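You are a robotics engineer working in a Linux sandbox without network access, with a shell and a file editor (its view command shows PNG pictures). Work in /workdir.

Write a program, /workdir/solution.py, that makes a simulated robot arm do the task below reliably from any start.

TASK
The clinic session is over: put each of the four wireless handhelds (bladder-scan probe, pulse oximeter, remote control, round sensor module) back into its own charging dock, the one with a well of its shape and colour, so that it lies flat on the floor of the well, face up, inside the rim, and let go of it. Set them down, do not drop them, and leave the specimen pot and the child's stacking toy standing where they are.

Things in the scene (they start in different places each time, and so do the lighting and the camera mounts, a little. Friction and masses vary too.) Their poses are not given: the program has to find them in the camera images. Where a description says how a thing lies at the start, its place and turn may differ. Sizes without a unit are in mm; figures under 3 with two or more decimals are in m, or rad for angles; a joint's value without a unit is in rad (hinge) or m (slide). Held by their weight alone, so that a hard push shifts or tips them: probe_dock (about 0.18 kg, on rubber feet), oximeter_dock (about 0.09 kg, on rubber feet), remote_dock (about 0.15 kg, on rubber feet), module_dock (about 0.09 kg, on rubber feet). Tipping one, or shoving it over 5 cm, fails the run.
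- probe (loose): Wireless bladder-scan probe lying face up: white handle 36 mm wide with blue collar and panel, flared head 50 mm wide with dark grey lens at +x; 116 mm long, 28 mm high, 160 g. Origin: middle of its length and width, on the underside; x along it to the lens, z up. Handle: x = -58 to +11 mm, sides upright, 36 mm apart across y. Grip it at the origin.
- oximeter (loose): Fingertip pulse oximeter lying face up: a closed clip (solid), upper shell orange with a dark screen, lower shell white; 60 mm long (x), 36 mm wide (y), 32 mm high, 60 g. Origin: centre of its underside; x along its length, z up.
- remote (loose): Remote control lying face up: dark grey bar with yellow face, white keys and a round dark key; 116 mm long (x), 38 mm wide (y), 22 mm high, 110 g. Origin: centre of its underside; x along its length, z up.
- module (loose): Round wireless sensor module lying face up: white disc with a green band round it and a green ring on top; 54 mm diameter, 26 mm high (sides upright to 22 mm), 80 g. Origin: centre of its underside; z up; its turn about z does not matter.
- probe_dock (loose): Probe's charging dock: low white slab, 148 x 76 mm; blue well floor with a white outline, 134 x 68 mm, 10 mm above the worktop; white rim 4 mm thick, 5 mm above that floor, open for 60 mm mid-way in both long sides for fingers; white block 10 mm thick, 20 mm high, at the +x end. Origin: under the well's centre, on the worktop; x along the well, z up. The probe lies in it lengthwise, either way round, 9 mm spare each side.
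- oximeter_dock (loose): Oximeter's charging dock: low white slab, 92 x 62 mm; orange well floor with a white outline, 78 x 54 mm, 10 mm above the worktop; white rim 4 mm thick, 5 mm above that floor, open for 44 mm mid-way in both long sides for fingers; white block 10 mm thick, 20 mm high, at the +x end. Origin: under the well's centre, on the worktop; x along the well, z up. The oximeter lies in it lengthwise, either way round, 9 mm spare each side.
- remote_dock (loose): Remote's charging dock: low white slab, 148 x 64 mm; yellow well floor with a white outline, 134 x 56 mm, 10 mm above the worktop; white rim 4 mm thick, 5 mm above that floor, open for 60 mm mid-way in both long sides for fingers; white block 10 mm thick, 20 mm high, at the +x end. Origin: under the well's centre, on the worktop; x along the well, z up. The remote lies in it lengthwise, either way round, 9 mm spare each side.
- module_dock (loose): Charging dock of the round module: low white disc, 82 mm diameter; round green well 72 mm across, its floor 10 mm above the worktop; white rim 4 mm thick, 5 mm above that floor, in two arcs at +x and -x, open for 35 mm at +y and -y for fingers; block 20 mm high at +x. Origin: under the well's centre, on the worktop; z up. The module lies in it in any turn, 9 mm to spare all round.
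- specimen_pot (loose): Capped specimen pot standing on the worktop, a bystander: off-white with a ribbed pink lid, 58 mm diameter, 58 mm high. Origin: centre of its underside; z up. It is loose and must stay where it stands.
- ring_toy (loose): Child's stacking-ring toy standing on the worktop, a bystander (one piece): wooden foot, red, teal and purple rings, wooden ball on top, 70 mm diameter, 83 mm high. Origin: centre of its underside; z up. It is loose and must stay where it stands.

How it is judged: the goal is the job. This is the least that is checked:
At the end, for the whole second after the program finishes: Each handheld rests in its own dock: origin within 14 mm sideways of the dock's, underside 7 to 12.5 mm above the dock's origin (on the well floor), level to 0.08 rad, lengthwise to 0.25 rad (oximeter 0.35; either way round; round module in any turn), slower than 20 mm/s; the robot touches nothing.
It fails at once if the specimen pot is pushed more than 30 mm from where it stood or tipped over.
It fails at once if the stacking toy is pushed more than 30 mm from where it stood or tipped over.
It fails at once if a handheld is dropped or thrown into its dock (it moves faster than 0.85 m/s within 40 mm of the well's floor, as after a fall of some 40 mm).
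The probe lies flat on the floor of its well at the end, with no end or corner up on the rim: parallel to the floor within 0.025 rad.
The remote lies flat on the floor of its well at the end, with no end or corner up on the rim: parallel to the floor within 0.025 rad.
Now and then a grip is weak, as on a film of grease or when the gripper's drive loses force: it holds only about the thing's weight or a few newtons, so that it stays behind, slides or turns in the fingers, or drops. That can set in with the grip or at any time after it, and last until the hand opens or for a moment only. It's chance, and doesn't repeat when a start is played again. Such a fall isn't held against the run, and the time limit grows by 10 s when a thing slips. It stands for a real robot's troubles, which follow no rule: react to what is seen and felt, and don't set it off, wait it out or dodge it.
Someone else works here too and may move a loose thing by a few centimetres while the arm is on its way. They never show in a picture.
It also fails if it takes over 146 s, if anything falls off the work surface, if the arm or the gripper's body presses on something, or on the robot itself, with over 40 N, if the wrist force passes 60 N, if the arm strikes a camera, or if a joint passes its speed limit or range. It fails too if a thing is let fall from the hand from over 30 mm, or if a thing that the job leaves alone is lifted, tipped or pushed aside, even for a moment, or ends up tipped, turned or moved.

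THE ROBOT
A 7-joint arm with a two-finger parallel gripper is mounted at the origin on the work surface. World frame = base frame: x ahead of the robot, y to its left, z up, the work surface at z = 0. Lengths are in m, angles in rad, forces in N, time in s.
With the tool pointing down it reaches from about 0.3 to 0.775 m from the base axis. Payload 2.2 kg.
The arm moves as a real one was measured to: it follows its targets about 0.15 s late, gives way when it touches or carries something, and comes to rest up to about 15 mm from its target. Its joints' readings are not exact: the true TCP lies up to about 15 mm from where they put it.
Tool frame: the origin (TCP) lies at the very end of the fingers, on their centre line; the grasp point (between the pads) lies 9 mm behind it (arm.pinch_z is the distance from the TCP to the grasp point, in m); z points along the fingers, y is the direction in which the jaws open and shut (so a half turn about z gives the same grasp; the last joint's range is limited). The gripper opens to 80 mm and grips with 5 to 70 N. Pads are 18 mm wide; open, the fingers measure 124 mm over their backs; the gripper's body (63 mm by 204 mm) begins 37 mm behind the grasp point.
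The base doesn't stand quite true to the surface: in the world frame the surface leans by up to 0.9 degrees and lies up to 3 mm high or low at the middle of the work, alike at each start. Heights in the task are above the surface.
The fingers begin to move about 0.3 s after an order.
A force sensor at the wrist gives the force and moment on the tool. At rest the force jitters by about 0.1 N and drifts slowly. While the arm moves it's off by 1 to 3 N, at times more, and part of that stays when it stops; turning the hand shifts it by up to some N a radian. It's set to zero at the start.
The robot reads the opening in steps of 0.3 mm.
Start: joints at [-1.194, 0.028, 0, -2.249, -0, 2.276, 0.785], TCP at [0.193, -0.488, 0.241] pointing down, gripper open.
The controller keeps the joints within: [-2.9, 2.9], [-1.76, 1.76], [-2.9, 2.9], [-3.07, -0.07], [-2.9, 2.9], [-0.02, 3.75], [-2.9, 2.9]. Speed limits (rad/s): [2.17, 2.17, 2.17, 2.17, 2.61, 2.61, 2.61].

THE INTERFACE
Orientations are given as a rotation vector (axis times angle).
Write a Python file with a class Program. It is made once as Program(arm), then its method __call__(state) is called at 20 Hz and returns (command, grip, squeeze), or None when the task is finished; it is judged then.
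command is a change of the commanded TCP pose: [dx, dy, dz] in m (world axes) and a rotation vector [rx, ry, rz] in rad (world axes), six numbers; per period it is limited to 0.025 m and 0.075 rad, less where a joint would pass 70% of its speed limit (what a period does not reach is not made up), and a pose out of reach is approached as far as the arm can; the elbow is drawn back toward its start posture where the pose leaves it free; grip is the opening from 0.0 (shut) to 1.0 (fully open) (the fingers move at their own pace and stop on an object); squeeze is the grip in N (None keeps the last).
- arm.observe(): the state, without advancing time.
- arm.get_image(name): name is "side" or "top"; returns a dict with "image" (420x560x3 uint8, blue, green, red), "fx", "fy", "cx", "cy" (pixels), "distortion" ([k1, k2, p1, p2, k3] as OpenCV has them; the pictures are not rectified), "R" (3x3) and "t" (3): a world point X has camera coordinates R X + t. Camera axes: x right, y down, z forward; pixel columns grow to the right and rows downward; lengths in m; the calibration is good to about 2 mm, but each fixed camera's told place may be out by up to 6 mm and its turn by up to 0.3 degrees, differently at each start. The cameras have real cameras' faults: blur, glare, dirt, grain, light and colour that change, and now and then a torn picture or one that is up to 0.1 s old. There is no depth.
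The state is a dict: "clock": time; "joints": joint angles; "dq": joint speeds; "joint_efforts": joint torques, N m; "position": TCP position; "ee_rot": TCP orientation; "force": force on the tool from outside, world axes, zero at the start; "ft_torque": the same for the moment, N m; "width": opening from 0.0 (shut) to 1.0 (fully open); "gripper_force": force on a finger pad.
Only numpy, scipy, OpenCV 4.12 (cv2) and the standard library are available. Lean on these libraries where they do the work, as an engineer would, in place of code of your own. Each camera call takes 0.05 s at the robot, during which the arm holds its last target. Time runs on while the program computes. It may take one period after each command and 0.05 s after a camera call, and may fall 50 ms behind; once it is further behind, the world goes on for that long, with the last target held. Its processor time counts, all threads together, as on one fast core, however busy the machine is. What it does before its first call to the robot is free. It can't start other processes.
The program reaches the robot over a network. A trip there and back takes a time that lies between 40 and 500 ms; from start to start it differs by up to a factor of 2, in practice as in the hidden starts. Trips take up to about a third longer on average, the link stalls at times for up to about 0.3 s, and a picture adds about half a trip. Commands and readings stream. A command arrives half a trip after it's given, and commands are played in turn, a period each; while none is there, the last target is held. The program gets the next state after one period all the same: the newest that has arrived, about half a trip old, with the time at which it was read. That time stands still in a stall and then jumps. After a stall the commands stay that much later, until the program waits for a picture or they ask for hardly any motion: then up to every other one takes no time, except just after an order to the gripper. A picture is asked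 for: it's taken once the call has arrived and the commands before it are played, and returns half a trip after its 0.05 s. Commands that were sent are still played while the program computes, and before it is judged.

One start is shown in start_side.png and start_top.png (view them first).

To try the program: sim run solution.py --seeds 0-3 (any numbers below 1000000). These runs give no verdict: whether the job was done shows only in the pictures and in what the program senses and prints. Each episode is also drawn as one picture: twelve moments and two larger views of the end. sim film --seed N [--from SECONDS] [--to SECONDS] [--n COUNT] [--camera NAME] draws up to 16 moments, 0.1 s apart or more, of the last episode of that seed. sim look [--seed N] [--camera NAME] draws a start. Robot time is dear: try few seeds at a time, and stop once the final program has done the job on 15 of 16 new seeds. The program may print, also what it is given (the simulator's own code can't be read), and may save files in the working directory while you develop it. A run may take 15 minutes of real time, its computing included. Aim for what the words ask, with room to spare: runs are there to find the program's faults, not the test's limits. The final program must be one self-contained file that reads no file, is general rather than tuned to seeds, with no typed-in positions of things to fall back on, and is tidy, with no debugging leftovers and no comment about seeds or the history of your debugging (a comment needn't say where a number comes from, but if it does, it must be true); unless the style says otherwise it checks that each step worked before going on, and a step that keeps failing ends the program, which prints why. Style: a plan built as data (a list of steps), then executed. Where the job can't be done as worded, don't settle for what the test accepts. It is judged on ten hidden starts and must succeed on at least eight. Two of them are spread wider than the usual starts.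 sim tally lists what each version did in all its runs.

View /workdir/start_side.png

View /workdir/start_top.png

```bash
cd /workdir; ls -la; sim --help; sim run --help; sim look --help; sim film --help; nproc; python3 -c "import cv2,scipy,numpy,sys;print(cv2.__version__,scipy.__version__,numpy.__version__,sys.version)"
```

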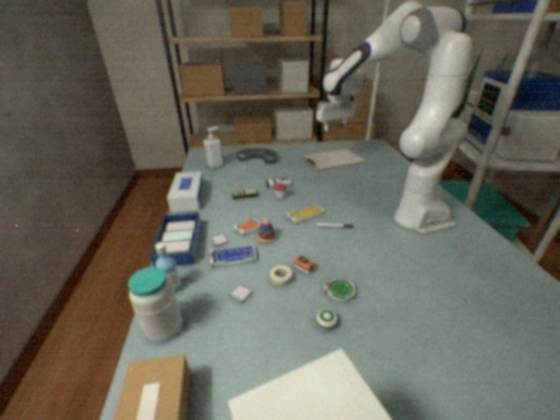

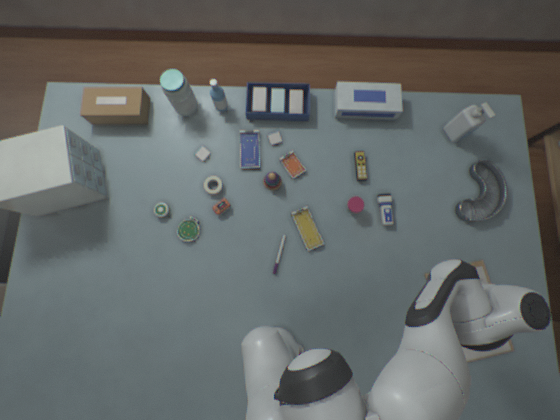

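```text
total 624
drwxr-xr-x  3 agent agent   4096 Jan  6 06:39 .
drwxr-xr-x 23 root  root    4096 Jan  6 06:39 ..
drwxr-xr-x  2 agent agent   4096 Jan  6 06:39 pics
-rw-r--r--  1 agent agent 309520 Jan  1  1970 start_side.png
-rw-r--r--  1 agent agent 312606 Jan  1  1970 start_top.png
usage: sim [-h] {run,look,film,tally} ...

positional arguments:
  {run,look,film,tally}

options:
  -h, --help            show this help message and exit
usage: sim run [-h] [--seeds SEEDS] [--film] program

positional arguments:
  program

options:
  -h, --help     show this help message and exit
  --seeds SEEDS
  --film
usage: sim look [-h] [--seed SEED] [--camera CAMERA]

options:
  -h, --help       show this help message and exit
  --seed SEED
  --camera CAMERA
usage: sim film [-h] [--seed SEED] [--from START] [--to STOP] [--n N]
                [--camera CAMERA]

options:
  -h, --help       show this help message and exit
  --seed SEED
  --from START
  --to STOP
  --n N
  --camera CAMERA
4
4.12.0 1.16.1 2.3.5 3.13.15 (main, Aug  5 2026, 12:25:43) [GCC 15.3.0]
```

```bash
cd /workdir; mkdir -p data; cat > grab.py <<'E'
import numpy as np, pickle, time, os
class Program:
    def __init__(s, arm):
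        s.arm=arm
        print([a for a in dir(arm) if not a.startswith('__')], arm.pinch_z)
    def __call__(s, st):
        out=[]
        print(st)
        for i in range(4):
            for n in ('top','side'):
                im=s.arm.get_image(n); im['name']=n; out.append(im)
                print(n, s.arm.observe()['clock'])
        for im in out[:2]: print({k:v for k,v in im.items() if k!='image'}, -np.array(im['R']).T@im['t'])
        k=len([f for f in os.listdir('data') if f.startswith('st')])
        pickle.dump(out,open('data/st_%d.pkl'%int(abs(out[0]['t'][0]*1e6)),'wb'))
        return None
E
sim run grab.py --seeds 0-1; ls data pics; python3 -c "import matplotlib; print('mpl')"
```

```text
seed 0: ran (3.3 s)
  peaks (forces smoothed over 0.04 s; joint_speed as a share of its limit): {'wrist_N': 0.07, 'joint_speed': 0.0}
  printed:
    ['PlanningError', 'get_image', 'observe', 'pinch_z'] 0.0088
    {'clock': 0.0, 'joints': array([-1.19410566e+00,  3.12436846e-02,  1.11040009e-04, -2.24810770e+00,
           -8.13614746e-09,  2.27635334e+00,  7.85410561e-01]), 'dq': array([-0.00085045, -0.00043841, -0.00061947, -0.00013664,  0.00034538,
            0.00154346,  0.0003421 ]), 'joint_efforts': array([ 6.82044830e-02, -3.01261745e+01,  1.80791670e-01,  2.13062435e+01,
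            4.66047149e-01,  2.41235872e+00, -2.89291078e-02]), 'position': array([ 0.19314808, -0.48810566,  0.23956512]), 'ee_rot': array([-2.5967728 ,  1.76515033,  0.0038896 ]), 'force': array([0., 0., 0.]), 'ft_torque': array([-0.00373422, -0.00241543, -0.00561686]), 'gripper_force': 0.0, 'width': 1.0017391304347827}
    top 0.175
    side 0.4333
    top 0.6667
    side 0.9333
    top 1.1583
    side 1.4333
    top 1.7
    side 1.9333
    {'fx': 320.4075, 'fy': 320.45125, 'cx': 281.24125000000004, 'cy': 205.66750000000002, 'distortion': array([-0.03299,  0.0374 ,  0.00034, -0.00014, -0.01302]), 'R': array([[-0.02454663, -0.99969211, -0.00362471],
           [-0.97628329,  0.02475168, -0.21507739],
           [ 0.21510089, -0.00174068, -0.97659028]]), 't': array([-0.00616545,  0.50968903,  1.06426609]), 'name': 'top'} [ 0.26852496 -0.01692667  1.14895216]
    {'fx': 306.53000000000003, 'fy': 306.53000000000003, 'cx': 284.53999999999996, 'cy': 218.32, 'distortion': array([0., 0., 0., 0., 0.]), 'R': array([[-0.99016348,  0.13804775,  0.02278373],
           [ 0.05824098,  0.55472424, -0.82999338],
           [-0.12721741, -0.82050219, -0.55730772]]), 't': array([0.51270378, 0.00544048, 1.21247734]), 'name': 'side'} [0.66159192 0.92104474 0.66855724]
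seed 1: ran (3.17 s)
  peaks (forces smoothed over 0.04 s; joint_speed as a share of its limit): {'wrist_N': 0.07, 'joint_speed': 0.0}
  printed:
    ['PlanningError', 'get_image', 'observe', 'pinch_z'] 0.0088
    {'clock': 0.0, 'joints': array([-1.19409876e+00,  3.12500135e-02,  1.01409242e-04, -2.24811457e+00,
            1.94267047e-06,  2.27637161e+00,  7.85396911e-01]), 'dq': array([-0.00072686, -0.00012452,  0.00099308,  0.00059454,  0.00045148,
            0.0009019 ,  0.00058425]), 'joint_efforts': array([ 7.57581229e-02, -3.00699682e+01,  2.07812066e-01,  2.13731507e+01,
            5.16114967e-01,  2.43394586e+00, -2.98091466e-02]), 'position': array([ 0.19314715, -0.4881067 ,  0.23956042]), 'ee_rot': array([-2.59678286,  1.76513883,  0.00388196]), 'force': array([0., 0., 0.]), 'ft_torque': array([ 0.00554278, -0.01268162,  0.00375199]), 'gripper_force': 0.0, 'width': 1.0017391304347827}
    top 0.1667
    side 0.3833
    top 0.6
    side 0.825
    top 1.0917
    side 1.3167
    top 1.55
    side 1.7833
    {'fx': 320.4075, 'fy': 320.45125, 'cx': 281.24125000000004, 'cy': 205.66750000000002, 'distortion': array([-0.03299,  0.0374 ,  0.00034, -0.00014, -0.01302]), 'R': array([[-0.03901668, -0.99917679, -0.01111017],
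           [-0.97410456,  0.04051101, -0.22243911],
           [ 0.22270608,  0.00214364, -0.97488328]]), 't': array([0.01641879, 0.50516272, 1.08481318]), 'name': 'top'} [ 0.25112743 -0.00638482  1.17011659]
    {'fx': 306.53000000000003, 'fy': 306.53000000000003, 'cx': 284.53999999999996, 'cy': 218.32, 'distortion': array([0., 0., 0., 0., 0.]), 'R': array([[-0.98603403,  0.16601852, -0.01321912],
           [ 0.1044245 ,  0.55446855, -0.82562713],
           [-0.12973981, -0.81547684, -0.56406126]]), 't': array([ 0.50574078, -0.02377048,  1.23379961]), 'name': 'side'} [0.66123277 0.93535266 0.68299845]
2 run
data:
st_16418.pkl
st_6165.pkl

pics:
Traceback (most recent call last):
  File "<string>", line 1, in <module>
    import matplotlib; print('mpl')
    ^^^^^^^^^^^^^^^^^
ModuleNotFoundError: No module named 'matplotlib'
```

```bash
cd /workdir; mv data/st_6165.pkl data/s0.pkl; mv data/st_16418.pkl data/s1.pkl; cat > grab.py <<'E'
import numpy as np, pickle, time, os
class Program:
    def __init__(s, arm):
        s.arm=arm
    def __call__(s, st):
        out=[]
        for i in range(3):
            for n in ('top','side'):
                im=s.arm.get_image(n); im['name']=n; out.append(im)
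        print(s.arm.observe()['clock'])
        pickle.dump(out,open('data/new.pkl','wb'))
        return None
E
for i in 2 3 4 5 6 7 8 9 10 11; do sim run grab.py --seeds $i | grep seed; mv data/new.pkl data/s$i.pkl; done; ls pics
cat > ortho.py <<'E'
import numpy as np, cv2, pickle,sys
def proj(c,P):
    K=np.array([[c['fx'],0,c['cx']],[0,c['fy'],c['cy']],[0,0,1]])
    return cv2.projectPoints(np.asarray(P,float).reshape(-1,1,3),cv2.Rodrigues(c['R'])[0],c['t'],K,c['distortion'])[0].reshape(-1,2)
def ortho(c,z=0.015,res=0.001,x=(0.25,0.8),y=(-0.5,0.5),img=None):
    xs=np.arange(x[1],x[0],-res); ys=np.arange(y[1],y[0],-res)
    X,Y=np.meshgrid(xs,ys,indexing='ij')
    uv=proj(c,np.stack([X,Y,X*0+z],-1)).reshape(*X.shape,2).astype(np.float32)
    return cv2.remap(c['image'] if img is None else img,uv[...,0],uv[...,1],cv2.INTER_CUBIC)
if __name__=='__main__':
    for g in range(2):
        ims=[ortho(pickle.load(open(f'data/s{i}.pkl','rb'))[0]) for i in range(g*6,g*6+6)]
        cv2.imwrite(f'o{g}.png',np.vstack([np.hstack(ims[i:i+2]) for i in (0,2,4)]))
E
python3 ortho.py
```

View /workdir/o0.png

View /workdir/o1.png

```text
seed 2: ran (2.93 s)
seed 3: ran (3.37 s)
seed 4: ran (2.8 s)
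seed 5: ran (2.86 s)
seed 6: ran (3.57 s)
seed 7: ran (2.98 s)
seed 8: ran (3.02 s)
seed 9: ran (3.25 s)
seed 10: ran (3.33 s)
seed 11: ran (3.48 s)
```

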